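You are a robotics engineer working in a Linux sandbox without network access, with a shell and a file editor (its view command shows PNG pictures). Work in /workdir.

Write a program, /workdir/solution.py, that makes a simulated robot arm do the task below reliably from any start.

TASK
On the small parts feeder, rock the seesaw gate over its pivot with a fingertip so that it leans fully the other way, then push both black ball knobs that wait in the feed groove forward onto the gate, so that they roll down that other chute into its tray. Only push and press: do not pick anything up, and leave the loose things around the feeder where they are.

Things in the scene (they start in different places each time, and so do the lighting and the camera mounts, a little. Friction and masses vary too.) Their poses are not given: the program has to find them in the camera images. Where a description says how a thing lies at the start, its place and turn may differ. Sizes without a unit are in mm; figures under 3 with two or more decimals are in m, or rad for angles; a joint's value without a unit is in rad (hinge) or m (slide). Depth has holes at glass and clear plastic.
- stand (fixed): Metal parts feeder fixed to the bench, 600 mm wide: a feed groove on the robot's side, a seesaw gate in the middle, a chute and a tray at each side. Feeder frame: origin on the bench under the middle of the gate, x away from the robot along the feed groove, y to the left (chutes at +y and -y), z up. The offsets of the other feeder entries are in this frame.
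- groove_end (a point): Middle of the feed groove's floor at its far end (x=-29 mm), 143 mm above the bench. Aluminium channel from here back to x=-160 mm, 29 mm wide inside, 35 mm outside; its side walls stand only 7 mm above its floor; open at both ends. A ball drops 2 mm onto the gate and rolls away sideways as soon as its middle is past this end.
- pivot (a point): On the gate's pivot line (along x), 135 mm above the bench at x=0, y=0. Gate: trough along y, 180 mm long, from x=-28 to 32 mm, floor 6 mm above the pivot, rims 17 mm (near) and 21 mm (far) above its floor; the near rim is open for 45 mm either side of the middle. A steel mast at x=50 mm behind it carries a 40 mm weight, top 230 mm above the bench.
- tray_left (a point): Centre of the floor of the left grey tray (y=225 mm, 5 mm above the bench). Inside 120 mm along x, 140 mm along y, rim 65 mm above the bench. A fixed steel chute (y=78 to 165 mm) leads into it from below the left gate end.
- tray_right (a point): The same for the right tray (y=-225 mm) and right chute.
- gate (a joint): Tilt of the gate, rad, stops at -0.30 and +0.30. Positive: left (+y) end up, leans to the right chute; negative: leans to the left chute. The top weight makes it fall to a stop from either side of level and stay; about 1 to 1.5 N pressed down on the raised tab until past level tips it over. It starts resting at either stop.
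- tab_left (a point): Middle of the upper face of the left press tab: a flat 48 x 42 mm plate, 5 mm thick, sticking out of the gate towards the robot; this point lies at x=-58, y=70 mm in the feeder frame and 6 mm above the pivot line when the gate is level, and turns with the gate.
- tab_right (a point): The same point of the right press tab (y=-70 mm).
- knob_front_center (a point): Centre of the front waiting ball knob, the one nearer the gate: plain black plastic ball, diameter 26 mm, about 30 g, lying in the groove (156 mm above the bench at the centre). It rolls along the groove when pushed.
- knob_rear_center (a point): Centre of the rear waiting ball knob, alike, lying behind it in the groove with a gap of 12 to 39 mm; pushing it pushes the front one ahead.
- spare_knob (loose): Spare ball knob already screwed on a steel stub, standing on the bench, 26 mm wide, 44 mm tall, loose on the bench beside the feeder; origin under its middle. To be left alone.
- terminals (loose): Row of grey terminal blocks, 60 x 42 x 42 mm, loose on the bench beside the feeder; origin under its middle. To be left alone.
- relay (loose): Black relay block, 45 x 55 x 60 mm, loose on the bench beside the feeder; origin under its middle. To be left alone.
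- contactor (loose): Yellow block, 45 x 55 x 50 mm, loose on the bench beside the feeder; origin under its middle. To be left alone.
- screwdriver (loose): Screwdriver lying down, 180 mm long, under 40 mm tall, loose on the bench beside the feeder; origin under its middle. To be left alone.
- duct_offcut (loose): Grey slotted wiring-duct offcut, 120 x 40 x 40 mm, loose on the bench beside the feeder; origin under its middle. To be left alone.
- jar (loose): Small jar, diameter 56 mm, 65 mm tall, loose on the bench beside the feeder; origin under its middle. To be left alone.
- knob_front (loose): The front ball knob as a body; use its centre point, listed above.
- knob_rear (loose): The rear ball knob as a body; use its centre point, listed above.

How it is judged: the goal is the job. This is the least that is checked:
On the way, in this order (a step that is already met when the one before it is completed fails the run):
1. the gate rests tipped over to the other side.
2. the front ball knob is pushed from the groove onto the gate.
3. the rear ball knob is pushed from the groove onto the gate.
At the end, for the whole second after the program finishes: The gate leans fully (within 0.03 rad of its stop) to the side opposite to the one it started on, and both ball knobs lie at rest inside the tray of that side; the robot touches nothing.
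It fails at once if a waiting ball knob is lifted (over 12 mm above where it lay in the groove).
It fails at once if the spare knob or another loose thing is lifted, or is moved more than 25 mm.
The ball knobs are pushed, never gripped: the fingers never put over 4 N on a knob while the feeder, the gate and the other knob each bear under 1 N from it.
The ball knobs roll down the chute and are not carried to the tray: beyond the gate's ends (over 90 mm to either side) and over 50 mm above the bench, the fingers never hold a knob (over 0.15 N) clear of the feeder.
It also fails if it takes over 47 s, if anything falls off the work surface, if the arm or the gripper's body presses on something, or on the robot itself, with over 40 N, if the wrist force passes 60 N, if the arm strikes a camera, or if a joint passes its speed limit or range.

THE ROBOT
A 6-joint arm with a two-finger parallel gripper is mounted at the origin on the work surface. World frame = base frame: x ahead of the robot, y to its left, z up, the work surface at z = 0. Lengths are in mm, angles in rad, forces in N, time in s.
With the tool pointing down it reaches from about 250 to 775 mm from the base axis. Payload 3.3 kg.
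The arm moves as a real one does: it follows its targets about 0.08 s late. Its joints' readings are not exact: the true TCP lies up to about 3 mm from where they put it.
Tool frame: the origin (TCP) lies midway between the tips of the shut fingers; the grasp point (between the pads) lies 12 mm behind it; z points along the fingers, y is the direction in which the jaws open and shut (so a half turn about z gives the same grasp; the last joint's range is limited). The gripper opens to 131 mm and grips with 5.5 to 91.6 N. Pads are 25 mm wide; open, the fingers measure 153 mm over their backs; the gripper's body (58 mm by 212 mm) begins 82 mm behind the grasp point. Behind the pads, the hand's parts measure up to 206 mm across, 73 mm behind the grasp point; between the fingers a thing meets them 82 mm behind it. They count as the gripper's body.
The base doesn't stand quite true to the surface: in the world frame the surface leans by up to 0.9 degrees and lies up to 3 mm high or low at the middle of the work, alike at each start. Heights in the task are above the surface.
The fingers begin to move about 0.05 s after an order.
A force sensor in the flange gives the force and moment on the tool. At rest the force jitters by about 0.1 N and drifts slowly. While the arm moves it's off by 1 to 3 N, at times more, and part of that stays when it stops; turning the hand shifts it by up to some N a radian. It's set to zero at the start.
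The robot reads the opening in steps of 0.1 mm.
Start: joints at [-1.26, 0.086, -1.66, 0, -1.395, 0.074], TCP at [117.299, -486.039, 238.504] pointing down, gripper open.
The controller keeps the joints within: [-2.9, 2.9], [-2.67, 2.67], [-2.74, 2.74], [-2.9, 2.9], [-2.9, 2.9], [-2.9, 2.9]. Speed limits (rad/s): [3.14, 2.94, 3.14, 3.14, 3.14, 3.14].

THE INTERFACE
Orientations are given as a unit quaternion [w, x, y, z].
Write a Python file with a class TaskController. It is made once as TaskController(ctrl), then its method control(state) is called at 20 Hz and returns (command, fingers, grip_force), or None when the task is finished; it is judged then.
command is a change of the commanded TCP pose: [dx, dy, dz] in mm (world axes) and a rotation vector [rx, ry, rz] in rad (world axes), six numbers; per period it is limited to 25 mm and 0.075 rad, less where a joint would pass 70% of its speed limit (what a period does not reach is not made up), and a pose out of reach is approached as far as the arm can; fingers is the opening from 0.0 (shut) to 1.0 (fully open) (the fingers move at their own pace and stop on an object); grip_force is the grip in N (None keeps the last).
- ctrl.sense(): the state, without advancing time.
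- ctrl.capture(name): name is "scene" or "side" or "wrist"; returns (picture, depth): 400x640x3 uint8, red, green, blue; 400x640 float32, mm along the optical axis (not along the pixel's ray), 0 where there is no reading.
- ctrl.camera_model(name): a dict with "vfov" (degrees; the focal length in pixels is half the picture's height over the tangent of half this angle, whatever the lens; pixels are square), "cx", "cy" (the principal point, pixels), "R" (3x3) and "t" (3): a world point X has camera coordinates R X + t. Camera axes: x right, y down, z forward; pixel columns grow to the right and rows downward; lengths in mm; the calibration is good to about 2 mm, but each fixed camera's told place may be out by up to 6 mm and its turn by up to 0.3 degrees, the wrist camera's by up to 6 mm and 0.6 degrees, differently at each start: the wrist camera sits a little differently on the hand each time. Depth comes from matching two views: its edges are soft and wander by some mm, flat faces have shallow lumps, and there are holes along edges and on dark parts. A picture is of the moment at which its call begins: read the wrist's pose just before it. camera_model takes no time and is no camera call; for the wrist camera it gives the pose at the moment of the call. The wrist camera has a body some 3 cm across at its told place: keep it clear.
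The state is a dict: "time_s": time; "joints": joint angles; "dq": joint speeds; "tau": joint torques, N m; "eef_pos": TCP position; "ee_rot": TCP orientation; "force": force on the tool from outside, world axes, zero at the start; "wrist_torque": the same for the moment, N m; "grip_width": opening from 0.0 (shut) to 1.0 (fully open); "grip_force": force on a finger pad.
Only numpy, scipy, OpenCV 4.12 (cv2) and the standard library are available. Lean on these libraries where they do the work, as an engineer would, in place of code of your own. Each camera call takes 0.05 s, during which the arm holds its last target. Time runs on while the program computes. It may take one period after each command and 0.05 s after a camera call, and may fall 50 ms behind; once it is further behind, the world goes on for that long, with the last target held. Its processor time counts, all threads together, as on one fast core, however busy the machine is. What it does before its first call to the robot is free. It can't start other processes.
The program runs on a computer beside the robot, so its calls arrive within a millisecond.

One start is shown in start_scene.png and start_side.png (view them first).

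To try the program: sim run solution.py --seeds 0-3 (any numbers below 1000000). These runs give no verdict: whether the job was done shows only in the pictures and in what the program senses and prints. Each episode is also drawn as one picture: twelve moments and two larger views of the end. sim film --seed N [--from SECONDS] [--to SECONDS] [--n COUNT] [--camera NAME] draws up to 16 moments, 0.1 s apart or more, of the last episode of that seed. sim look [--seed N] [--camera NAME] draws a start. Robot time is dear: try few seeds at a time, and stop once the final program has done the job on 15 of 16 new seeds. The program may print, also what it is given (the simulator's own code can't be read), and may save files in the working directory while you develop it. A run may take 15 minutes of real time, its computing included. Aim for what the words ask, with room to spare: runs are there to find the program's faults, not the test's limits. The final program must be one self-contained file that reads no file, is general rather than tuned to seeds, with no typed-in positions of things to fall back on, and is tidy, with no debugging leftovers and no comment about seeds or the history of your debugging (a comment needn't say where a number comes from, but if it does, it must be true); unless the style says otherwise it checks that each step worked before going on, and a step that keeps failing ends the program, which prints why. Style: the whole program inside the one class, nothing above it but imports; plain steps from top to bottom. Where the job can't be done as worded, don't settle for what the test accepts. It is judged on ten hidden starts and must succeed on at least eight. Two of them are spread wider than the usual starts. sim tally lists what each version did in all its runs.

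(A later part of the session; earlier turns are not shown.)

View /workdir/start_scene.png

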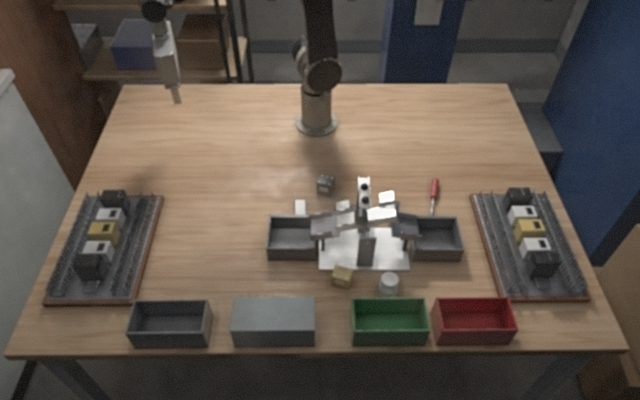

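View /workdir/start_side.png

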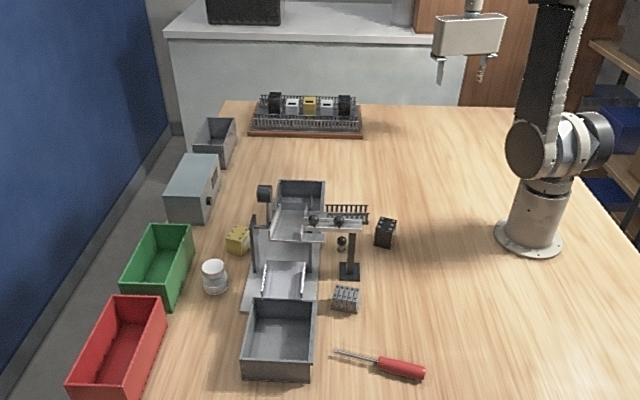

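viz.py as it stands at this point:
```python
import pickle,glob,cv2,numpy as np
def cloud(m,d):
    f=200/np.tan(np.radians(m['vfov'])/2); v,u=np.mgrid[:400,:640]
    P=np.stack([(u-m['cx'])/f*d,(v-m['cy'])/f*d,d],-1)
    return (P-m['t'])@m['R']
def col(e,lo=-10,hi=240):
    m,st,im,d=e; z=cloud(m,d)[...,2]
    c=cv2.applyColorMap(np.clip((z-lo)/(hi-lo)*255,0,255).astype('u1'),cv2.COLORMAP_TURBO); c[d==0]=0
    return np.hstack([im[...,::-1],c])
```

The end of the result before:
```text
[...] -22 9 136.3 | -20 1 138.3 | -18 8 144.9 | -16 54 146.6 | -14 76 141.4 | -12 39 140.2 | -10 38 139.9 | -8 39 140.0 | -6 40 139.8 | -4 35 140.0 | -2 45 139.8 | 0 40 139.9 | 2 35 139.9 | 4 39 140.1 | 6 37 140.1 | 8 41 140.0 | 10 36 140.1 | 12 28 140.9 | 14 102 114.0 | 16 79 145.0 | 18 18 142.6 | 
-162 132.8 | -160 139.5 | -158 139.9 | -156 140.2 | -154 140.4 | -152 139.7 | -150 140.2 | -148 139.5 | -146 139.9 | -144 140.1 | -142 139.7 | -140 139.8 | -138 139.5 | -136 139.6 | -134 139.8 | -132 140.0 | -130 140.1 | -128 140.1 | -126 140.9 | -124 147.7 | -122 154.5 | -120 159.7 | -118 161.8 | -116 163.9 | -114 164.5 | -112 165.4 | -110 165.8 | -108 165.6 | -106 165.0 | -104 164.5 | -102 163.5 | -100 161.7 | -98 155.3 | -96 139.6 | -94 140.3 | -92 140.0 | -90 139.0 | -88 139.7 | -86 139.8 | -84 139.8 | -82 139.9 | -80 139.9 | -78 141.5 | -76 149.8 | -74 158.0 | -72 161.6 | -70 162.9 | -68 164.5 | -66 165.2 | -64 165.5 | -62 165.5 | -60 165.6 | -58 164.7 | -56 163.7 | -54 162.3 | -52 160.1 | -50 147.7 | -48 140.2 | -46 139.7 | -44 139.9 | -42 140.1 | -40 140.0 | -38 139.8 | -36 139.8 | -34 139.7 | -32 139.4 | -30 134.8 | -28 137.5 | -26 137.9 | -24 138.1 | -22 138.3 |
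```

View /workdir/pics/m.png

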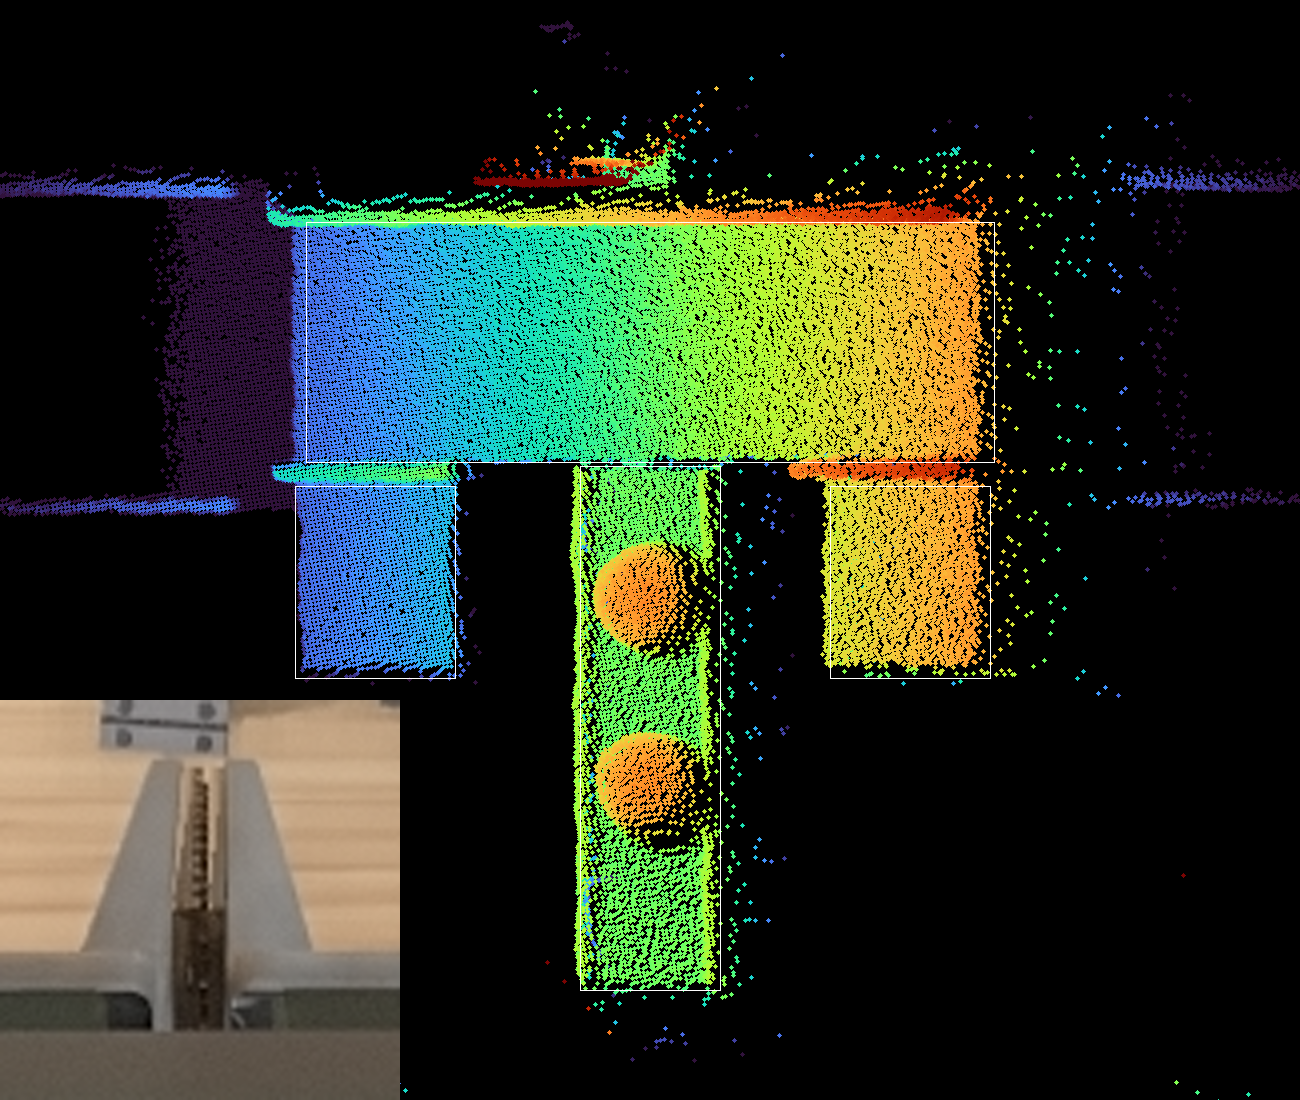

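```bash
cd /workdir; cat > solution.py <<'E'
import cv2
import numpy as np
from scipy import ndimage
from scipy.optimize import least_squares
from scipy.spatial.transform import Rotation


class TaskController:
    """Tips the seesaw gate over, then pushes both ball knobs onto it with shut fingers.

    Lengths are in mm, and places are in the feeder frame unless they are called "world".
    Whatever takes robot time is a generator that yields one command per period.
    """

    PERIOD = 0.05
    DEADLINE = 44.0
    TRIES = 3
    FORCE_LIMIT = 12.0          # a change of wrist force that stops a guarded move
    FINGER_HALF_WIDTH = 12.5
    REACH = 730.0

    GATE_STOP = 0.30
    PIVOT_HEIGHT = 135.0
    GROOVE_FLOOR = 143.0
    GROOVE_END = -29.0
    TRAY_FLOOR = 5.0
    KNOB_RADIUS = 13.0
    VIEWPOINT = (-115.0, 0.0, 250.0)   # from here the wrist camera sees groove and gate

    # Visible faces as (low corner, high corner), mirrored in y; the gate's about its pivot.
    GROOVE_FACES = np.array([[(-160, 0, 143), (-29, 16, 143)],      # floor
                             [(-160, 16, 143), (-29, 16, 150)]])    # wall
    GATE_FACES = np.array([[(-28, 0, 6), (32, 90, 6)],              # floor
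                           [(33, 0, 6), (33, 90, 27)],              # far rim
                           [(-30, 45, 6), (-30, 90, 23)],           # near rim
                           [(-82, 49, 6), (-34, 91, 6)]])           # tab

    def __init__(self, ctrl):
        self.ctrl = ctrl
        self.state = None
        self.origin = None                  # feeder frame in the world
        self.axes = None
        self.gate = None                    # last measured tilt of the gate
        self.side = None                    # the tray to fill: +1 left, -1 right
        self.camera_error = np.zeros(3)     # of the wrist camera's told place, tool frame
        self.steps = self.job()

    def control(self, state):
        self.state = state
        try:
            return next(self.steps, None)
        except RuntimeError as reason:
            print(f"Gave up at {state['time_s']:.1f} s: {reason}")
            return None

    # ------------------------------------------------------------------ the steps

    def job(self):
        yield from self.find_feeder()
        yield from self.go_to_feeder()
        yield from self.calibrate_wrist_camera()
        yield from self.choose_side()
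        yield from self.tip_gate()
        yield from self.push_knobs()
        yield from self.watch_tray()
        print(f"Done: both knobs rest in the {'left' if self.side > 0 else 'right'} tray.")

    def find_feeder(self):
        """Place the feeder roughly: of all things at gate height, it fits the model best."""
        for _ in range(self.TRIES):
            points = np.vstack([self.points_at_gate_height(name)[0] for name in ("scene", "side")])
            level = Rotation.identity()
            best_score, best = 0, None
            for cluster in self.clusters(points):
                for yaw in np.radians(np.arange(-90, 91, 10)):
                    behind = 20 * np.array([np.cos(yaw), np.sin(yaw)])
                    for tilt in (-self.GATE_STOP, self.GATE_STOP):
                        guess = np.r_[cluster[:, :2].mean(axis=0) + behind, 0, yaw, tilt]
                        near = self.model_distances(guess, cluster, level) < 12
                        score = near.sum() - (~near).sum()
                        if score > best_score:
                            best_score, best = score, (guess, cluster)
            if best is not None and self.fit_feeder(*best, level, tolerance=8):
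                return
            yield from self.wait(0.2)
        raise RuntimeError("the fixed cameras do not show the feeder")

    def go_to_feeder(self):
        """Swing round the base to the viewpoint, above everything on the bench."""
        start, end = np.array(self.state["eef_pos"]), self.to_world(self.VIEWPOINT)
        middle = (start + end) / 2
        radius = (np.hypot(*start[:2]) + np.hypot(*end[:2])) / 2
        middle[:2] *= radius / np.hypot(*middle[:2])
        middle[2] = end[2] + 50
        yield from self.move(self.to_feeder(middle), 300, turn_share=0.5)
        yield from self.move(self.VIEWPOINT, 300)

    def calibrate_wrist_camera(self):
        """Measure the camera's misplacement from where it shows the shut fingers."""
        errors = []
        for _ in range(3 * self.TRIES):
            yield from self.wait(self.PERIOD)
            eye, rays, depth, _ = self.capture("wrist")
            to_tool = self.hand_rotation().inv()
            rays = to_tool.apply(rays[depth > 0])
            eye = to_tool.apply(eye - self.state["eef_pos"])
            x, y, z = (eye + rays * depth[depth > 0, None]).T
            fingers = (abs(x - self.FINGER_HALF_WIDTH) < 12) & (abs(y) < 25) & (abs(z + 22) < 14)
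            if fingers.sum() < 100:
                continue
            front = np.median(x[fingers])
            face = fingers & (abs(x - front) < 2)
            errors.append([front - self.FINGER_HALF_WIDTH, np.percentile(y[face], [5, 95]).mean(), 0])
            if len(errors) == 3:
                self.camera_error = np.mean(errors, axis=0)
                return
        raise RuntimeError("the wrist camera does not show the shut fingers")

    def choose_side(self):
        """The gate's raised end is the one to press down, so its tray gets the knobs."""
        yield from self.survey()
        self.side = np.sign(self.gate)

    def tip_gate(self):
        """Press the raised tab well past level; the weight takes the gate on to its stop."""
        for tilt in (0.20, 0.25, 0.28):
            raised, pressed = self.tab_point(self.gate), self.tab_point(-self.side * tilt)
            x, y = raised[:2]
            above = (x, y, raised[2] + 15)
            yield from self.move((x, y, raised[2] + 45), 150)
            if (yield from self.move(above, 80, guarded=True)):
                yield from self.move((x, y, pressed[2]), 30, guarded=True)
            yield from self.move((x, y, 200), 120)
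            yield from self.survey()
            if self.gate_is_over():
                return
        raise RuntimeError(f"the gate does not stay at its other stop (tilt {self.gate:.2f})")

    def push_knobs(self):
        """Come down behind the rear knob and push along the groove until both are on the gate."""
        height = self.GROOVE_FLOOR + 9
        contact = self.KNOB_RADIUS + self.FINGER_HALF_WIDTH
        end = self.GROOVE_END - contact + 14
        knobs = self.knobs_in_groove()
        for _ in range(self.TRIES):
            # Unless both knobs are in sight, sweep the whole groove.
            rear = knobs[:, 0].min() if len(knobs) == 2 else self.GROOVE_FACES[..., 0].min()
            start = rear - contact - 12
            yield from self.move((start, 0, height + 35), 150)
            if (yield from self.move((start, 0, height), 35, guarded=True)):
                yield from self.move((end, 0, height), 28, guarded=True)
            else:
                height = self.to_feeder(self.state["eef_pos"])[2] + 5
            x, y, _ = self.to_feeder(self.state["eef_pos"])
            yield from self.move((x - 5, y, 200), 100)
            yield from self.survey()
            if not self.gate_is_over():
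                raise RuntimeError("the gate left its stop while the knobs were pushed")
            knobs = self.knobs_in_groove()
            if len(knobs) == 0:
                return
        raise RuntimeError("a knob stays in the groove")

    def watch_tray(self):
        """Hover beside the tray until both knobs are seen to lie still in it."""
        spot = self.to_world((-90, self.side * 190, 230))
        spot[:2] *= min(1, self.REACH / np.hypot(*spot[:2]))
        yield from self.move(self.to_feeder(spot), 200)
        before = []
        while self.state["time_s"] < self.DEADLINE - 1.5:
            knobs = self.find_knobs((0, self.side * 225), (57, 67), self.TRAY_FLOOR)
            if len(knobs) == len(before) == 2:
                shifts = np.linalg.norm(knobs[:, None] - before, axis=2).min(axis=1)
                if shifts.max() < 1.5:
                    return
            before = knobs
            yield from self.wait(1.0)
        raise RuntimeError(f"two knobs were not seen at rest in the tray ({len(before)} in sight)")

    # ------------------------------------------------------------------ moving

    def command(self, change):
        """One period with the fingers shut."""
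        if self.state["time_s"] > self.DEADLINE:
            raise RuntimeError("out of time")
        yield change, 0.0, 20.0

    def wait(self, seconds):
        for _ in range(round(seconds / self.PERIOD)):
            yield from self.command(np.zeros(6))

    def move(self, target, speed, guarded=False, turn_share=1.0):
        """Go straight to the target, fingers down, camera towards the gate, and settle there.

        Returns False if the move is guarded and was stopped by something firm.
        """
        upright = self.axes * Rotation.from_euler("x", np.pi)
        shift = self.to_world(target) - self.state["eef_pos"]
        turn = turn_share * (upright * self.hand_rotation().inv()).as_rotvec()
        seconds = max(np.linalg.norm(shift) / speed, np.linalg.norm(turn) / 0.9, self.PERIOD)
        shares = np.convolve(np.ones(int(np.ceil(seconds / self.PERIOD))), np.hanning(8)[1:-1])
        force_before = np.array(self.state["force"])
        for share in np.r_[shares / shares.sum(), np.zeros(4)]:
            yield from self.command(share * np.r_[shift, turn])
            if guarded and np.linalg.norm(self.state["force"] - force_before) > self.FORCE_LIMIT:
                yield from self.command(np.r_[-0.15 * shift / seconds, 0, 0, 0])
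                yield from self.wait(0.3)
                return False
        return True

    # ------------------------------------------------------------------ geometry

    def hand_rotation(self):
        return Rotation.from_quat(np.roll(self.state["ee_rot"], -1))

    def to_world(self, points):
        return self.origin + self.axes.apply(points)

    def to_feeder(self, world_points):
        return (world_points - self.origin) @ self.axes.as_matrix()

    def tab_point(self, tilt):
        """Middle of the tab to be pressed, at a given tilt of the gate."""
        arm = Rotation.from_euler("x", tilt).apply((-58, self.side * 70, 6))
        return arm + (0, 0, self.PIVOT_HEIGHT)

    def gate_is_over(self):
        return -self.side * self.gate > self.GATE_STOP - 0.03

    def model_distances(self, pose, world_points, level):
        """Each point's distance from groove or gate; pose is world x, y, z, yaw, gate tilt."""
        fixed = (world_points - pose[:3]) @ (level * Rotation.from_euler("z", pose[3])).as_matrix()
        rocking = (fixed - (0, 0, self.PIVOT_HEIGHT)) @ Rotation.from_euler("x", pose[4]).as_matrix()
        distances = []
        for points, faces in ((fixed, self.GROOVE_FACES), (rocking, self.GATE_FACES)):
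            points[:, 1] = abs(points[:, 1])
            distances += [np.linalg.norm(points - points.clip(*face), axis=1) for face in faces]
        return np.min(distances, axis=0)

    # ------------------------------------------------------------------ seeing

    def capture(self, name):
        """World place of the camera, world ray of each pixel per mm of depth, depth, picture."""
        model = self.ctrl.camera_model(name)
        picture, depth = self.ctrl.capture(name)
        focal = depth.shape[0] / 2 / np.tan(np.radians(model["vfov"]) / 2)
        rows, columns = np.indices(depth.shape)
        rays = np.dstack([(columns - model["cx"]) / focal, (rows - model["cy"]) / focal,
                          np.ones(depth.shape)]) @ model["R"]
        eye = -np.asarray(model["t"]) @ model["R"]
        if name == "wrist":
            eye -= self.hand_rotation().apply(self.camera_error)
        return eye, rays, depth, picture

    def points_at_gate_height(self, name):
        """World points as high above the bench as groove and gate, and the bench's lean."""
        eye, rays, depth, _ = self.capture(name)
        points = eye + rays[depth > 0] * depth[depth > 0, None]
        radius = np.hypot(points[:, 0], points[:, 1])
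        points = points[(points[:, 0] > 0) & (radius > 200) & (radius < 950)]
        sample, plane = points[::20], np.zeros(3)
        terms = np.c_[sample[:, :2], np.ones(len(sample))]
        for band in (25, 10, 5, 3):
            bench = abs(sample[:, 2] - terms @ plane) < band
            plane = np.linalg.lstsq(terms[bench], sample[bench, 2], rcond=None)[0]
        height = points[:, 2] - points[:, :2] @ plane[:2] - plane[2]
        return points[(height > 118) & (height < 192)], Rotation.from_rotvec([plane[1], -plane[0], 0])

    @staticmethod
    def clusters(points):
        """Split points into sizeable groups that hang together seen from above, thinned out."""
        if len(points) == 0:
            return []
        points = points[np.unique(points // 6, axis=0, return_index=True)[1]]
        cells = ((points[:, :2] - points[:, :2].min(axis=0)) // 10).astype(int)
        grid = np.zeros(cells.max(axis=0) + 1, bool)
        grid[tuple(cells.T)] = True
        labels = ndimage.label(grid, np.ones((3, 3)))[0][tuple(cells.T)]
        return [points[labels == label] for label in np.flatnonzero(np.bincount(labels) > 200)]

    def fit_feeder(self, pose, points, level, tolerance):
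        """Fit the model to world points from a first pose; keep it if it explains most of them."""
        if len(points) < 200:
            return False
        points = points[::max(1, len(points) // 2500)]
        for scale in (2 * tolerance, tolerance / 2):
            pose = least_squares(self.model_distances, pose, args=(points, level), loss="cauchy",
                                 f_scale=scale, x_scale=[1, 1, 1, 0.01, 0.01], ftol=1e-4, max_nfev=25).x
        if np.mean(self.model_distances(pose, points, level) < tolerance) < 0.65:
            return False
        self.origin, self.axes, self.gate = pose[:3], level * Rotation.from_euler("z", pose[3]), pose[4]
        return True

    def survey(self):
        """From the viewpoint, measure the feeder's pose and the gate's tilt with the wrist camera."""
        yield from self.move(self.VIEWPOINT, 150)
        for _ in range(self.TRIES):
            yield from self.wait(0.15)
            points, level = self.points_at_gate_height("wrist")
            yaw = self.axes.as_euler("xyz")[2]
            guesses = [np.r_[self.origin, yaw, tilt] for tilt in (-self.GATE_STOP, self.GATE_STOP)]
            guess = min(guesses, key=lambda pose: self.model_distances(pose, points[::10], level).sum())
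            if self.fit_feeder(guess, points, level, tolerance=3):
                return
        raise RuntimeError("what the wrist camera shows does not match the feeder")

    def knobs_in_groove(self):
        return self.find_knobs((-95, 0), (78, 15), self.GROOVE_FLOOR)

    def find_knobs(self, middle, half_size, floor):
        """The x, y of the balls that the wrist camera shows on a rectangle of floor."""
        eye, rays, depth, picture = self.capture("wrist")
        eye, rays = self.to_feeder(eye), rays @ self.axes.as_matrix()
        centre_depth = (floor + self.KNOB_RADIUS - eye[2]) / rays[..., 2]
        # Black plastic may give no depth: dark holes count as lying at a ball's height.
        dark_hole = (depth == 0) & (picture.max(axis=2) < 70)
        points = eye + rays * np.where(dark_hole, centre_depth, depth)[..., None]
        ball = (abs(points[..., :2] - middle) < half_size).all(axis=2)
        ball &= abs(points[..., 2] - floor - 22) < 11
        ball = cv2.morphologyEx(ball.astype(np.uint8), cv2.MORPH_CLOSE, np.ones((3, 3), np.uint8))
        pixel_size = np.linalg.norm(rays[0, 1] - rays[0, 0]) * centre_depth
        inset = (cv2.distanceTransform(ball, cv2.DIST_L2, 5) * pixel_size)[ball > 0]
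        places = (eye + rays[ball > 0] * centre_depth[ball > 0, None])[:, :2]
        knobs = []
        while inset.max(initial=0) > self.KNOB_RADIUS / 2:
            distance = np.linalg.norm(places - places[inset.argmax()], axis=1)
            knobs.append(places[distance < self.KNOB_RADIUS + 1].mean(axis=0))
            inset[distance < 1.5 * self.KNOB_RADIUS] = 0
        return np.reshape(knobs, (-1, 2))
E
cat > wrap.txt <<'E'

import pickle, zlib
np.set_printoptions(precision=2,suppress=True,linewidth=200)
Base=TaskController
class Rec:
    def __init__(s,c): s.c=c; s.log=[]
    def sense(s): return s.c.sense()
    def camera_model(s,n): return s.c.camera_model(n)
    def capture(s,n):
        m=s.c.camera_model(n); st=s.c.sense(); r=s.c.capture(n); s.log.append((m,st)+tuple(r)); return r
class TaskController(Base):
    def __init__(s,c): Base.__init__(s,Rec(c)); s.tr=[]
    def control(s,st):
        s.tr.append(st); r=Base.control(s,st)
        if r is None:
            n='data/r%d.pkl'%zlib.crc32(s.ctrl.log[0][2].tobytes()); print(n,'camerr',s.camera_error,'t',st['time_s']); pickle.dump((s.ctrl.log,s.tr,s.origin,s.axes.as_matrix(),s.camera_error),open(n,'wb'))
        return r
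    def fit_feeder(s,pose,p,level,tolerance):
        ok=Base.fit_feeder(s,pose,p,level,tolerance)
        if ok:
            yaw=(level.inv()*s.axes).as_rotvec()[2]
            print('%.1f fit'%s.state['time_s'],s.origin,s.axes.as_euler('xyz',True),'gate %.3f'%s.gate,len(p),'inl %.2f'%np.mean(s.model_distances(np.r_[s.origin,yaw,s.gate],p,level)<tolerance))
        else: print('FIT FAILED')
        return ok
    def find_knobs(s,*a):
        k=Base.find_knobs(s,*a); print('%.1f knobs'%s.state['time_s'],k.ravel()); return k
    def move(s,t,v,guarded=False,**k):
        i=len(s.tr)-1; r=yield from Base.move(s,t,v,guarded,**k)
        e=s.to_feeder(s.state['eef_pos'])-t
        if guarded or np.linalg.norm(e)>3: print('%.1f move'%s.state['time_s'],np.array(t),r,'err',e,'dF %.1f'%max(np.linalg.norm(x['force']-s.tr[i]['force']) for x in s.tr[i:]))
        return r
E
cat solution.py wrap.txt > dev.py; sim run dev.py --seeds 3-4
```

```text
seed 3: ran (23.5 s)
  peaks (forces smoothed over 0.04 s; joint_speed as a share of its limit): {'wrist_N': 2.58, 'joint_speed': 0.23}
  printed:
    0.0 fit [531.48 135.74   0.54] [ 0.    0.   12.51] gate -0.295 1826 inl 0.68
    4.5 fit [528.79 132.36  -1.22] [-0.23 -0.52 11.78] gate -0.300 27116 inl 0.89
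    6.5 move [-58.   -65.11 176.39] True err [-0.05 -0.02  0.82] dF 1.4
    8.6 move [-58.   -65.11 126.97] True err [0.05 0.69 0.01] dF 1.8
    11.0 fit [528.33 134.55  -1.29] [-0.24 -0.58 12.45] gate 0.299 27984 inl 0.90
    11.0 knobs [ -55.87   -0.72 -101.92   -0.69]
    13.4 move [-139.42    0.    152.  ] True err [1.06 0.27 0.96] dF 1.3
    17.4 move [-40.5   0.  152. ] True err [ 0.24 -0.02  0.1 ] dF 1.4
    19.6 fit [528.22 134.53  -1.35] [-0.24 -0.56 12.44] gate 0.299 27834 inl 0.96
    19.6 knobs []
    21.1 move [ -90. -190.  230.] True err [-1.86  0.52 -2.97] dF 2.5
    21.1 knobs [ -12.07 -185.59   47.46 -171.31]
    22.1 knobs [ -11.85 -185.69   46.84 -171.29]
    Done: both knobs rest in the right tray.
    data/r3305430257.pkl camerr [-0.28 -0.68  0.  ] t 22.15
seed 4: stopped at 0.90 s: the program stopped with an error, or used up its computing time (0.9 s)
  peaks (forces smoothed over 0.04 s; joint_speed as a share of its limit): {'wrist_N': 0.04, 'joint_speed': 0.0}
  printed:
    Traceback (most recent call last):
      File "/workdir/dev.py", line 345, in control
        n='data/r%d.pkl'%zlib.crc32(s.ctrl.log[0][2].tobytes()); print(n,'camerr',s.camera_error,'t',st['time_s']); pickle.dump((s.ctrl.log,s.tr,s.origin,s.axes.as_matrix(),s.camera_error),open(n,'wb'))
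                                                                                                                                                          ^^^^^^^^^^^^^^^^
    AttributeError: 'NoneType' object has no attribute 'as_matrix'
    FIT FAILED
    FIT FAILED
    FIT FAILED
    Gave up at 0.9 s: the fixed cameras do not show the feeder
    data/r665296924.pkl camerr [0. 0. 0.] t 0.9
seed 3 drawn, picture: /workdir/pics/film_4_3.png
seed 4 drawn, picture: /workdir/pics/film_4_4.png
2 run
```

View /workdir/pics/film_4_3.png

```bash
cd /workdir; rm data/r665296924.pkl; cat > off.py <<'E'
from viz import *
import sys,time
from solution import TaskController as TC, Rotation
np.set_printoptions(precision=2,suppress=True,linewidth=200)
class Fake:
    def camera_model(s,n): return s.e[0]
    def capture(s,n): return s.e[2],s.e[3]
def mk(f):
    log,tr,o,A,ce=pickle.load(open(f,'rb')); c=TC(Fake()); c.origin=o; c.axes=Rotation.from_matrix(A); c.camera_error=ce
    return c,log,tr
def use(c,e): c.ctrl.e=e; c.state=e[1]
def top(q,r=1):
    q=q[np.argsort(q[:,2])];I=np.zeros((750,750,3),'u1'); C=cv2.applyColorMap(np.clip((q[:,2]-100)/90*255,0,255).astype('u1')[:,None],cv2.COLORMAP_TURBO)[:,0]
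    for a,cc in zip(q,C): cv2.circle(I,(int(375-a[1]*3),int(230-a[0]*3)),r,cc.tolist(),-1)
    for x0,x1,y0,y1 in [(-160,-29,-17.5,17.5),(-28,32,-86,86),(-82,-34,-87,-47),(-82,-34,47,87)]: cv2.rectangle(I,(int(375-y0*3),int(230-x0*3)),(int(375-y1*3),int(230-x1*3)),(255,255,255))
    return I
E
python3 -c "
from off import *
c,log,tr=mk('data/r3305430257.pkl'); I=[]
for i in (0,1,5,6):
    use(c,log[i]); t=time.time(); p,l=c.points_at_gate_height('wrist' if i>1 else 'x'); print(time.time()-t); I.append(top(c.to_feeder(p),1 if i>1 else 2))
cv2.imwrite('pics/m.png',np.vstack([np.hstack(I[:2]),np.hstack(I[2:])]))
for s in tr[-32:-15]: print(s['time_s'],s['eef_pos'],abs(s['dq']).max())
"
```

View /workdir/pics/m.png

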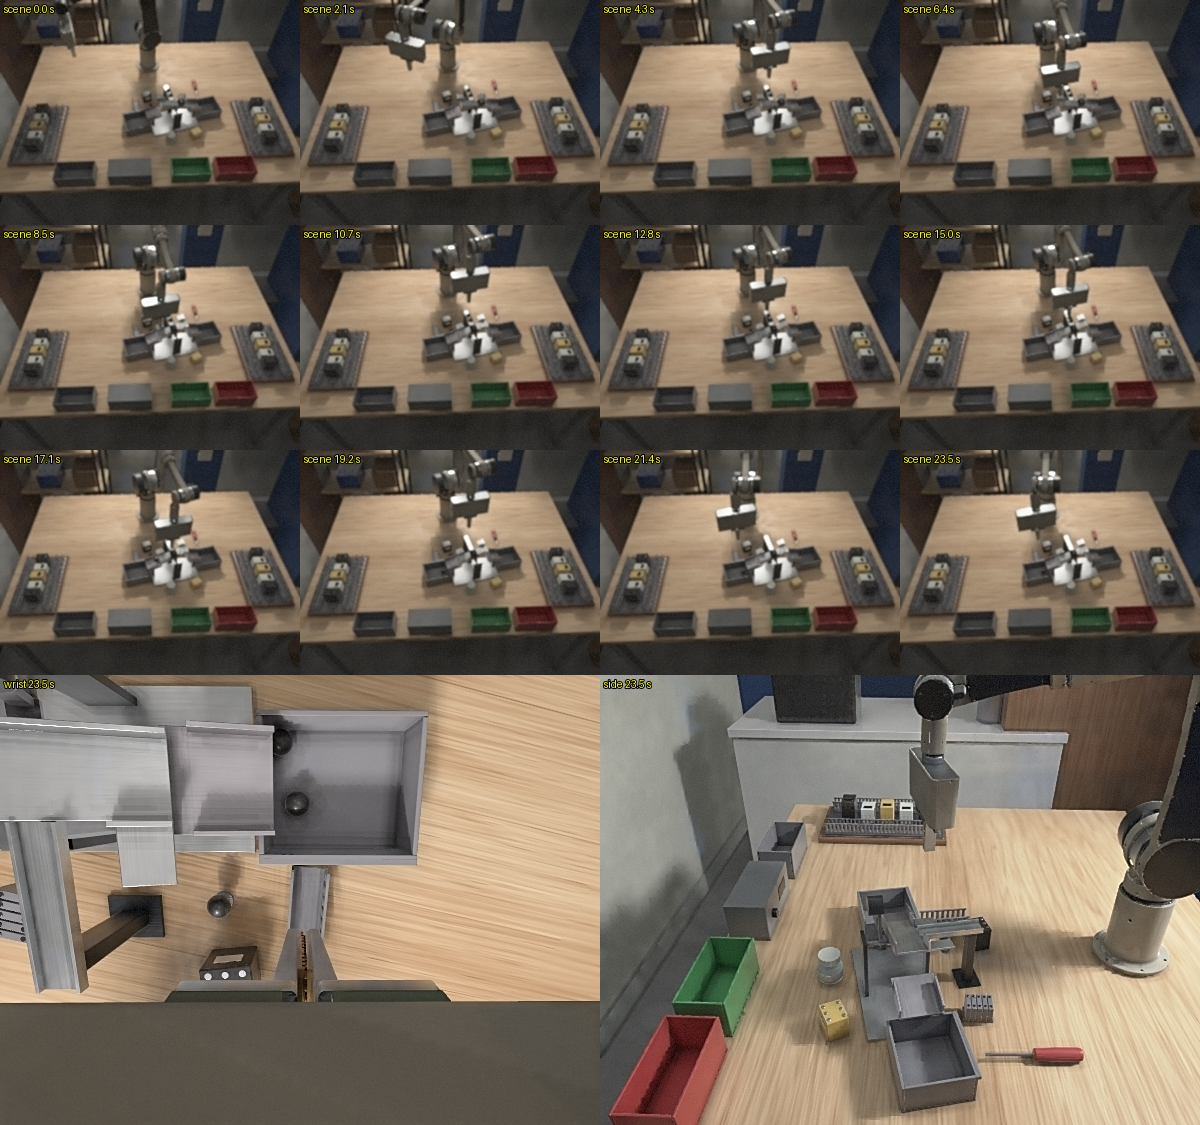

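```text
0.0503690242767334
0.04119277000427246
0.033800363540649414
0.024773120880126953
20.55 [454.28 -16.18 230.38] 0.4032521652778923
20.6 [457.57 -25.18 229.44] 0.3989535081348346
20.65 [460.86 -34.11 228.45] 0.39284056464099204
20.7 [464.15 -42.97 227.48] 0.38034009035738026
20.75 [467.34 -51.6  226.51] 0.3495987920163119
20.8 [470.2  -59.26 225.59] 0.28381867743055056
20.85 [472.79 -65.1  224.96] 0.19368949766877916
20.9 [474.8  -68.63 224.8 ] 0.10029091274842014
20.95 [475.94 -69.93 225.04] 0.03502792760394368
21.0 [476.49 -69.98 225.39] 0.010816660662181014
21.05 [476.76 -69.89 225.49] 0.012536504255367755
21.1 [476.97 -69.86 225.56] 0.007588832661584702
21.2 [477.47 -69.89 225.84] 0.007771458815792574
21.25 [477.73 -69.92 226.03] 0.006974801906350621
21.3 [477.92 -69.92 226.16] 0.0040504466905610485
21.35 [478.08 -69.94 226.27] 0.003452462966168534
21.4 [478.17 -69.93 226.33] 0.004107674014034858
rm: cannot remove 'data/r665296924.pkl': No such file or directory
```

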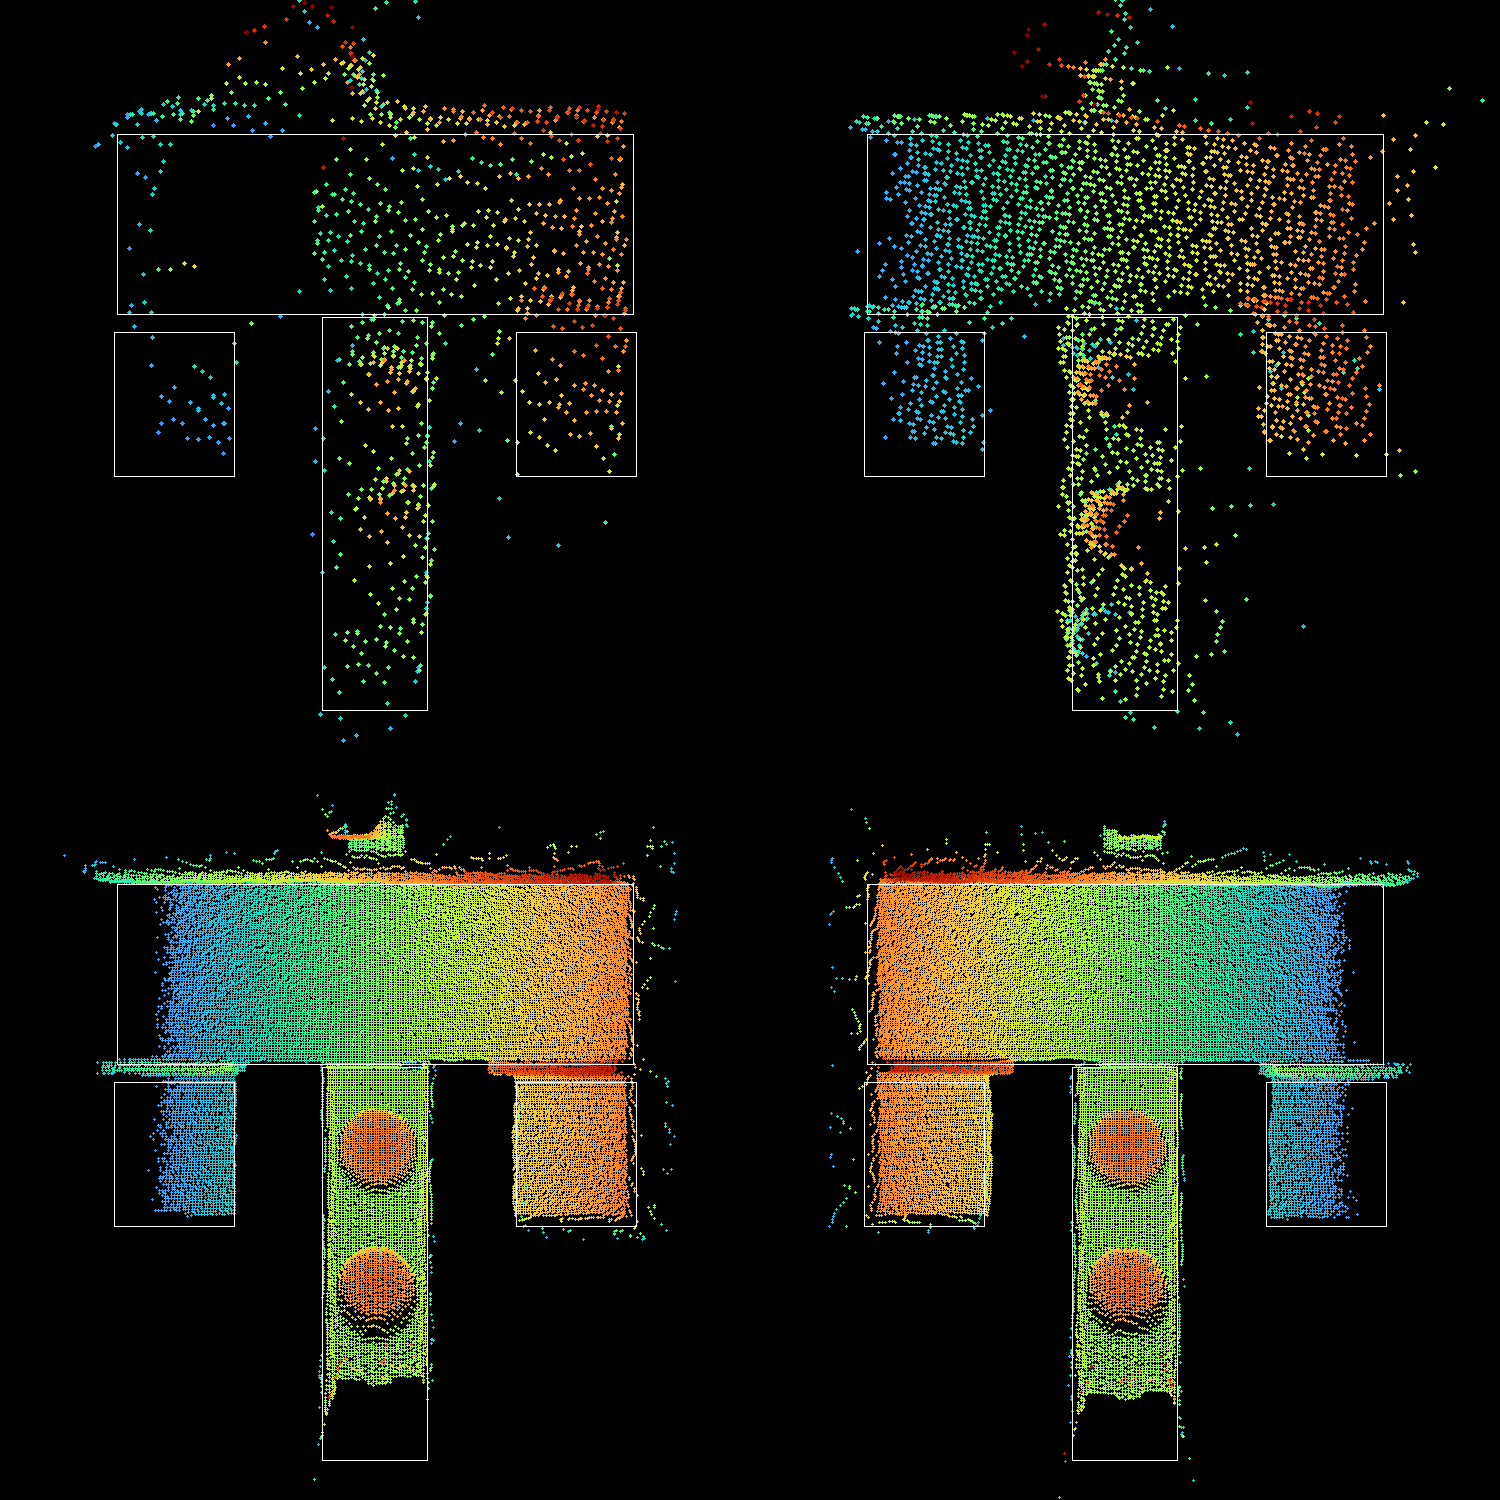

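```bash
cd /workdir; cat > t2.py <<'E'
from off import *
from scipy.optimize import least_squares
c,log,tr=mk('data/r3305430257.pkl')
rng=np.random.default_rng(0)
for i in (5,6,7):
    use(c,log[i]); p,l=c.points_at_gate_height('wrist'); p=p[::11]
    for name,cfg in dict(a=[('cauchy',6,1e-6),('cauchy',1.5,1e-6)],b=[('soft_l1',3,1e-5),('soft_l1',1,1e-6)],c=[('log',6,1e-5),('log',1.5,1e-5)]).items():
        R=[];t=time.time()
        for k in range(5):
            v=np.r_[c.origin+rng.normal(0,6,3),np.radians(12.4)+rng.normal(0,.05),-.3 if i==5 else .3]
            for loss,fs,ft in cfg:
                if loss=='log': v=least_squares(lambda v:np.sqrt(np.log1p((c.model_distances(v,p,l)/fs)**2)),v,x_scale=[1,1,1,.01,.01],ftol=ft,max_nfev=40).x
                else: v=least_squares(c.model_distances,v,args=(p,l),loss=loss,f_scale=fs,x_scale=[1,1,1,.01,.01],ftol=ft,max_nfev=60).x
            R.append(v*[1,1,1,57.3,100])
        print(i,name,np.mean(R,0),np.std(R,0),(time.time()-t)/5)
D=pickle.load(open(glob.glob('data/p*')[0],'rb'))
I=[]
for e in (log[2],log[3],D['wrist2'],D['wrist1']):
    m,st,im,d=e; P=cloud(m,d); T=Rotation.from_quat(np.roll(st['ee_rot'],-1)).inv().apply(P[d>0]-st['eef_pos'])
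    J=np.zeros((800,400,3),'u1')
    for a in T[(T[:,2]<15)]: 
        u,v=int(150+a[0]*6),int(720+a[2]*6)
        if 0<=u<400 and 0<=v<800: J[v,u]=(255,255,255) if abs(a[1])<15 else (0,255,0) if abs(a[1])<45 else (0,0,255)
    for z in (0,-50,-85,-94): cv2.line(J,(0,720+z*6),(400,720+z*6),(255,100,0))
    for x in (0,12.5,29): cv2.line(J,(int(150+x*6),0),(int(150+x*6),800),(255,100,0))
    I.append(J)
cv2.imwrite('pics/m.png',np.hstack(I))
E
python3 t2.py; sim film --seed 3 --from 13.4 --to 17.9 --n 16 --camera wrist
```

View /workdir/pics/m.png

```text
5 a [528.83 132.32  -1.22  11.76 -29.97] [0. 0. 0. 0. 0.] 0.05048842430114746
5 b [529.38 131.62  -0.93  11.6  -29.91] [0. 0. 0. 0. 0.] 0.04526567459106445
5 c [528.83 132.32  -1.22  11.76 -29.97] [0. 0. 0. 0. 0.] 0.058791065216064455
6 a [528.34 134.54  -1.29  12.44  29.91] [0. 0. 0. 0. 0.] 0.055739545822143556
6 b [528.42 135.38  -1.01  12.55  29.83] [0.   0.01 0.   0.   0.  ] 0.050771903991699216
6 c [528.34 134.55  -1.29  12.44  29.91] [0. 0. 0. 0. 0.] 0.049384689331054686
7 a [528.12 134.69  -1.26  12.32  29.97] [0. 0. 0. 0. 0.] 0.04880971908569336
7 b [528.24 135.41  -1.01  12.4   29.9 ] [0. 0. 0. 0. 0.] 0.044571447372436526
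7 c [528.12 134.69  -1.26  12.32  29.97] [0. 0. 0. 0. 0.] 0.05081048011779785
picture: /workdir/pics/part_0_3.png
```

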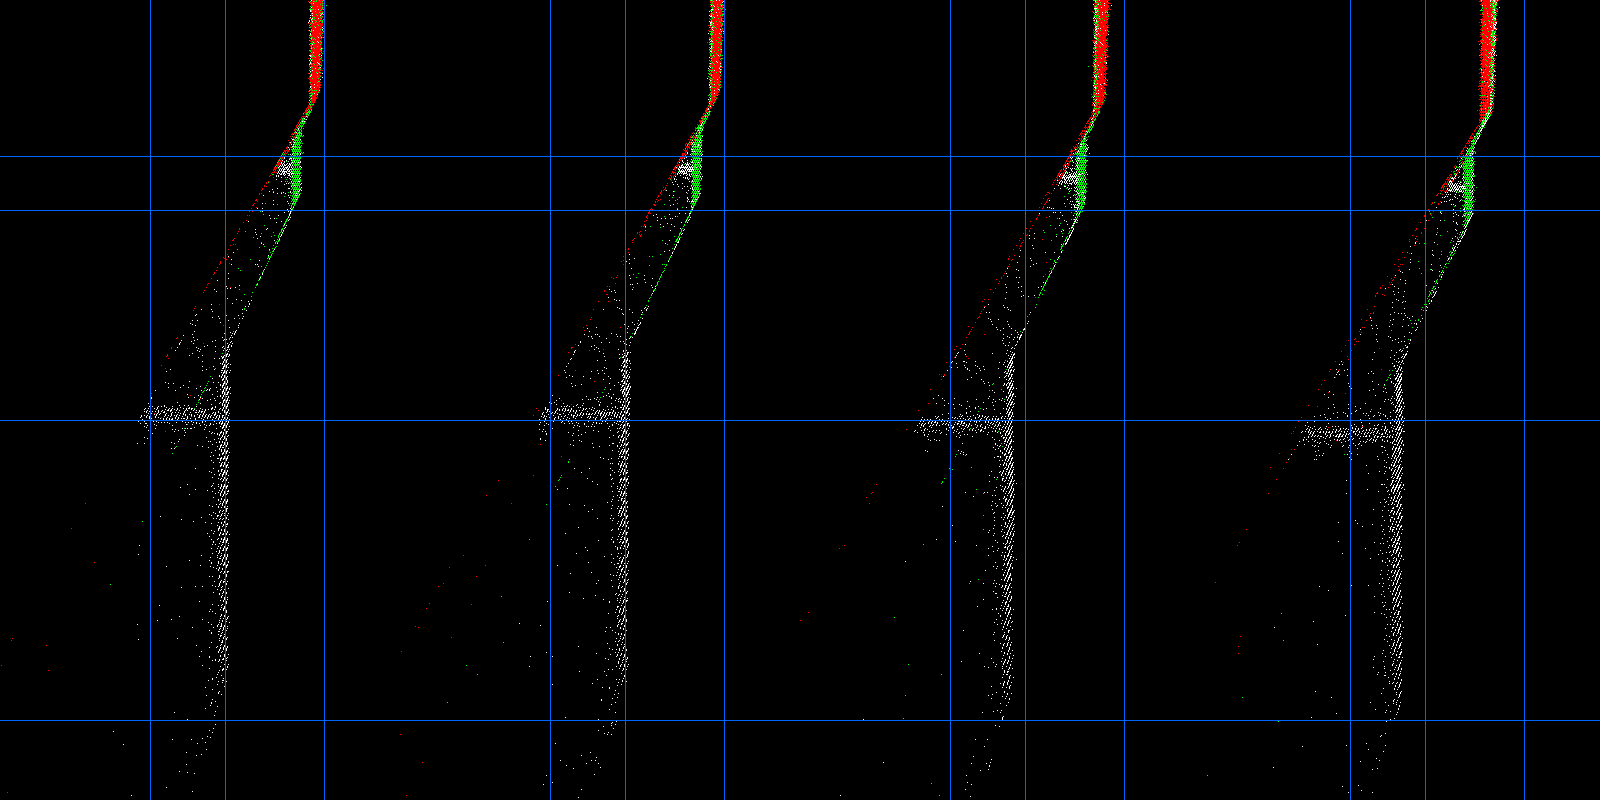

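```bash
cd /workdir; python3 - <<'E'
s=open('solution.py').read()
def rep(a,b):
    global s
    assert s.count(a)==1,a
    s=s.replace(a,b)
rep("    REACH = 730.0\n","    PAD_LENGTH = 50.0\n    REACH = 730.0\n")
rep("(-115.0, 0.0, 250.0)","(-128.0, 0.0, 275.0)")
rep("        self.origin = None  ","        self.hand_goal = None               # commanded world position and rotation of the hand\n        self.origin = None  ")
rep("level, tolerance=8)","level, tolerance=12)")
rep("< tolerance) < 0.65","< tolerance) < 0.55")
rep("(2 * tolerance, tolerance / 2)","(2 * tolerance, tolerance / 3)")
rep("""        middle = (start + end) / 2
""","""        self.hand_goal = start, self.hand_rotation()
        middle = (start + end) / 2
""")
rep("end[2] + 50","end[2] + 25")
rep("""            errors.append([front - self.FINGER_HALF_WIDTH, np.percentile(y[face], [5, 95]).mean(), 0])
""","""            middle = np.percentile(y[face], [5, 95]).mean()
            pad_ends = (abs(x - front + 8) < 5) & (abs(y - middle) < 4) & (abs(z + self.PAD_LENGTH) < 10)
            if pad_ends.sum() < 20:
                continue
            errors.append([front - self.FINGER_HALF_WIDTH, middle, np.median(z[pad_ends]) + self.PAD_LENGTH])
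""")
rep("self.side * 190, 230","self.side * 245, 230")
rep("""        shift = self.to_world(target) - self.state["eef_pos"]
        turn = turn_share * (upright * self.hand_rotation().inv()).as_rotvec()
""","""        position, rotation = self.hand_goal
        shift = self.to_world(target) - position
        turn = turn_share * (upright * rotation.inv()).as_rotvec()
""")
rep("""        yield change, 0.0, 20.0
""","""        if change.any():
            position, rotation = self.hand_goal
            self.hand_goal = position + change[:3], Rotation.from_rotvec(change[3:]) * rotation
        yield change, 0.0, 20.0
""")
rep("""        before = []
""","""        yield from self.wait(0.5)
        before = []
""")
open('solution.py','w').write(s)
w=open('wrap.txt').read().replace("s.axes.as_matrix(),s.camera_error)","np.eye(3) if s.origin is None else s.axes.as_matrix(),s.camera_error)");open('wrap.txt','w').write(w)
E
cat solution.py wrap.txt > dev.py; sim run dev.py --seeds 4-7
```

View /workdir/pics/part_0_3.png

```text
seed 4: ran (24.6 s)
  peaks (forces smoothed over 0.04 s; joint_speed as a share of its limit): {'wrist_N': 2.49, 'joint_speed': 0.21}
  printed:
    0.0 fit [575.13 -65.54  -2.68] [  0.     0.   -14.95] gate 0.279 1727 inl 0.69
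    4.0 fit [572.48 -62.61   0.66] [ -0.13  -0.63 -15.59] gate 0.299 23858 inl 0.90
    6.2 move [-58.    65.12 176.36] True err [-0.2   0.13  0.18] dF 1.8
    8.2 move [-58.    65.12 126.97] True err [-0.06 -0.28  0.16] dF 2.2
    10.8 fit [571.77 -64.54   0.6 ] [ -0.13  -0.61 -16.06] gate -0.300 23440 inl 0.91
    10.8 knobs [-105.82    0.49  -56.18    0.69]
    13.4 move [-143.32    0.    152.  ] True err [-0.2   0.1   0.14] dF 1.0
    17.6 move [-40.5   0.  152. ] True err [ 0.23 -0.4   0.29] dF 1.6
    19.9 fit [571.78 -64.46   0.58] [ -0.14  -0.6  -16.02] gate -0.300 23468 inl 0.96
    19.9 knobs []
    22.2 knobs [ 45.5  168.39   5.5  171.8 ]
    23.2 knobs [ 45.47 168.19   5.5  171.54]
    Done: both knobs rest in the left tray.
    data/r665296924.pkl camerr [ 0.97 -0.51  5.41] t 23.25
seed 5: ran (25.2 s, 0.05 s of it while the program computed)
  peaks (forces smoothed over 0.04 s; joint_speed as a share of its limit): {'wrist_N': 2.54, 'joint_speed': 0.23}
  printed:
    0.0 fit [526.07 177.79  -1.92] [ 0.    0.   -8.16] gate -0.288 1837 inl 0.77
    4.8 fit [525.15 172.39  -2.62] [-0.38 -1.2  -9.39] gate -0.301 23471 inl 0.90
    7.0 move [-58.   -65.08 176.47] True err [-0.29 -0.38 -0.21] dF 1.6
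    9.1 move [-58.   -65.08 126.97] True err [-0.03 -0.33  0.17] dF 2.9
    11.6 fit [525.57 176.57  -2.79] [-0.39 -1.16 -8.21] gate 0.298 23430 inl 0.91
    11.6 knobs [-100.03   -0.98  -56.83   -1.39]
    14.2 move [-137.53    0.    152.  ] True err [-0.38  0.12  0.17] dF 1.7
    18.1 move [-40.5   0.  152. ] True err [ 0.17 -0.28  0.27] dF 1.7
    20.4 fit [525.61 177.12  -2.6 ] [-0.39 -1.19 -8.03] gate 0.298 23186 inl 0.97
    20.4 knobs []
    22.8 knobs [  14.45 -178.88   46.52 -168.58]
    23.9 knobs [  14.58 -178.5    46.95 -168.87]
    Done: both knobs rest in the right tray.
    data/r4145711299.pkl camerr [3.58 1.03 4.07] t 23.85
seed 6: ran (24.4 s, 0.05 s of it while the program computed)
  peaks (forces smoothed over 0.04 s; joint_speed as a share of its limit): {'wrist_N': 2.49, 'joint_speed': 0.22}
  printed:
    0.0 fit [554.9  -16.55   2.45] [ 0.    0.   17.58] gate -0.290 1801 inl 0.73
    4.0 fit [549.32 -21.5   -0.17] [-0.31 -0.34 17.18] gate -0.300 24436 inl 0.90
    6.1 move [-58.   -65.1  176.42] True err [-0.27 -0.35  0.22] dF 2.0
    8.2 move [-58.   -65.1  126.97] True err [-0.29 -0.43  0.18] dF 2.4
    10.8 fit [548.94 -20.15  -0.13] [-0.31 -0.4  17.49] gate 0.300 24940 inl 0.91
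    10.8 knobs [-102.05   -0.65  -49.74   -0.78]
    13.3 move [-139.55    0.    152.  ] True err [-0.19 -0.13  0.14] dF 1.6
    17.4 move [-40.5   0.  152. ] True err [ 0.03 -0.27  0.27] dF 1.4
    19.6 fit [549.   -20.3   -0.21] [-0.31 -0.42 17.51] gate 0.299 24767 inl 0.96
    19.6 knobs []
    22.0 knobs [  18.56 -169.14   48.3  -168.76]
    23.1 knobs [  18.46 -169.16   48.42 -168.58]
    Done: both knobs rest in the right tray.
    data/r304592832.pkl camerr [-0.85  1.16 -3.06] t 23.05
seed 7: ran (25.07 s, 0.07 s of it while the program computed)
  peaks (forces smoothed over 0.04 s; joint_speed as a share of its limit): {'wrist_N': 2.45, 'joint_speed': 0.19}
  printed:
    0.0 fit [649.58  -9.7    2.87] [  0.     0.   -11.11] gate -0.297 1953 inl 0.74
    4.4 fit [644.74 -12.75   0.68] [ -0.43  -0.32 -10.58] gate -0.299 24167 inl 0.90
    6.5 move [-58.   -65.12 176.36] True err [-0.05 -0.54  0.12] dF 1.6
    8.6 move [-58.   -65.12 126.97] True err [-0.08 -0.04  0.16] dF 1.4
    11.2 fit [645.3  -10.85   0.49] [ -0.42  -0.38 -10.21] gate 0.299 24431 inl 0.91
    11.2 knobs [ -50.7    -0.6  -107.17   -0.28]
    13.8 move [-144.67    0.    152.  ] True err [-0.15  0.05  0.15] dF 1.3
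    18.0 move [-40.5   0.  152. ] True err [ 0.16 -0.26  0.22] dF 1.7
    20.3 fit [645.22 -10.86   0.46] [ -0.43  -0.35 -10.28] gate 0.299 24349 inl 0.96
    20.3 knobs []
    22.7 knobs [  18.92 -182.87   47.5  -168.46]
    23.7 knobs [  19.02 -182.99   47.56 -168.52]
    Done: both knobs rest in the right tray.
    data/r3178306814.pkl camerr [-0.77 -2.25 -0.39] t 23.7167
seed 4 drawn, picture: /workdir/pics/film_8_4.png
seed 5 drawn, picture: /workdir/pics/film_8_5.png
seed 6 drawn, picture: /workdir/pics/film_8_6.png
seed 7 drawn, picture: /workdir/pics/film_8_7.png
4 run
```

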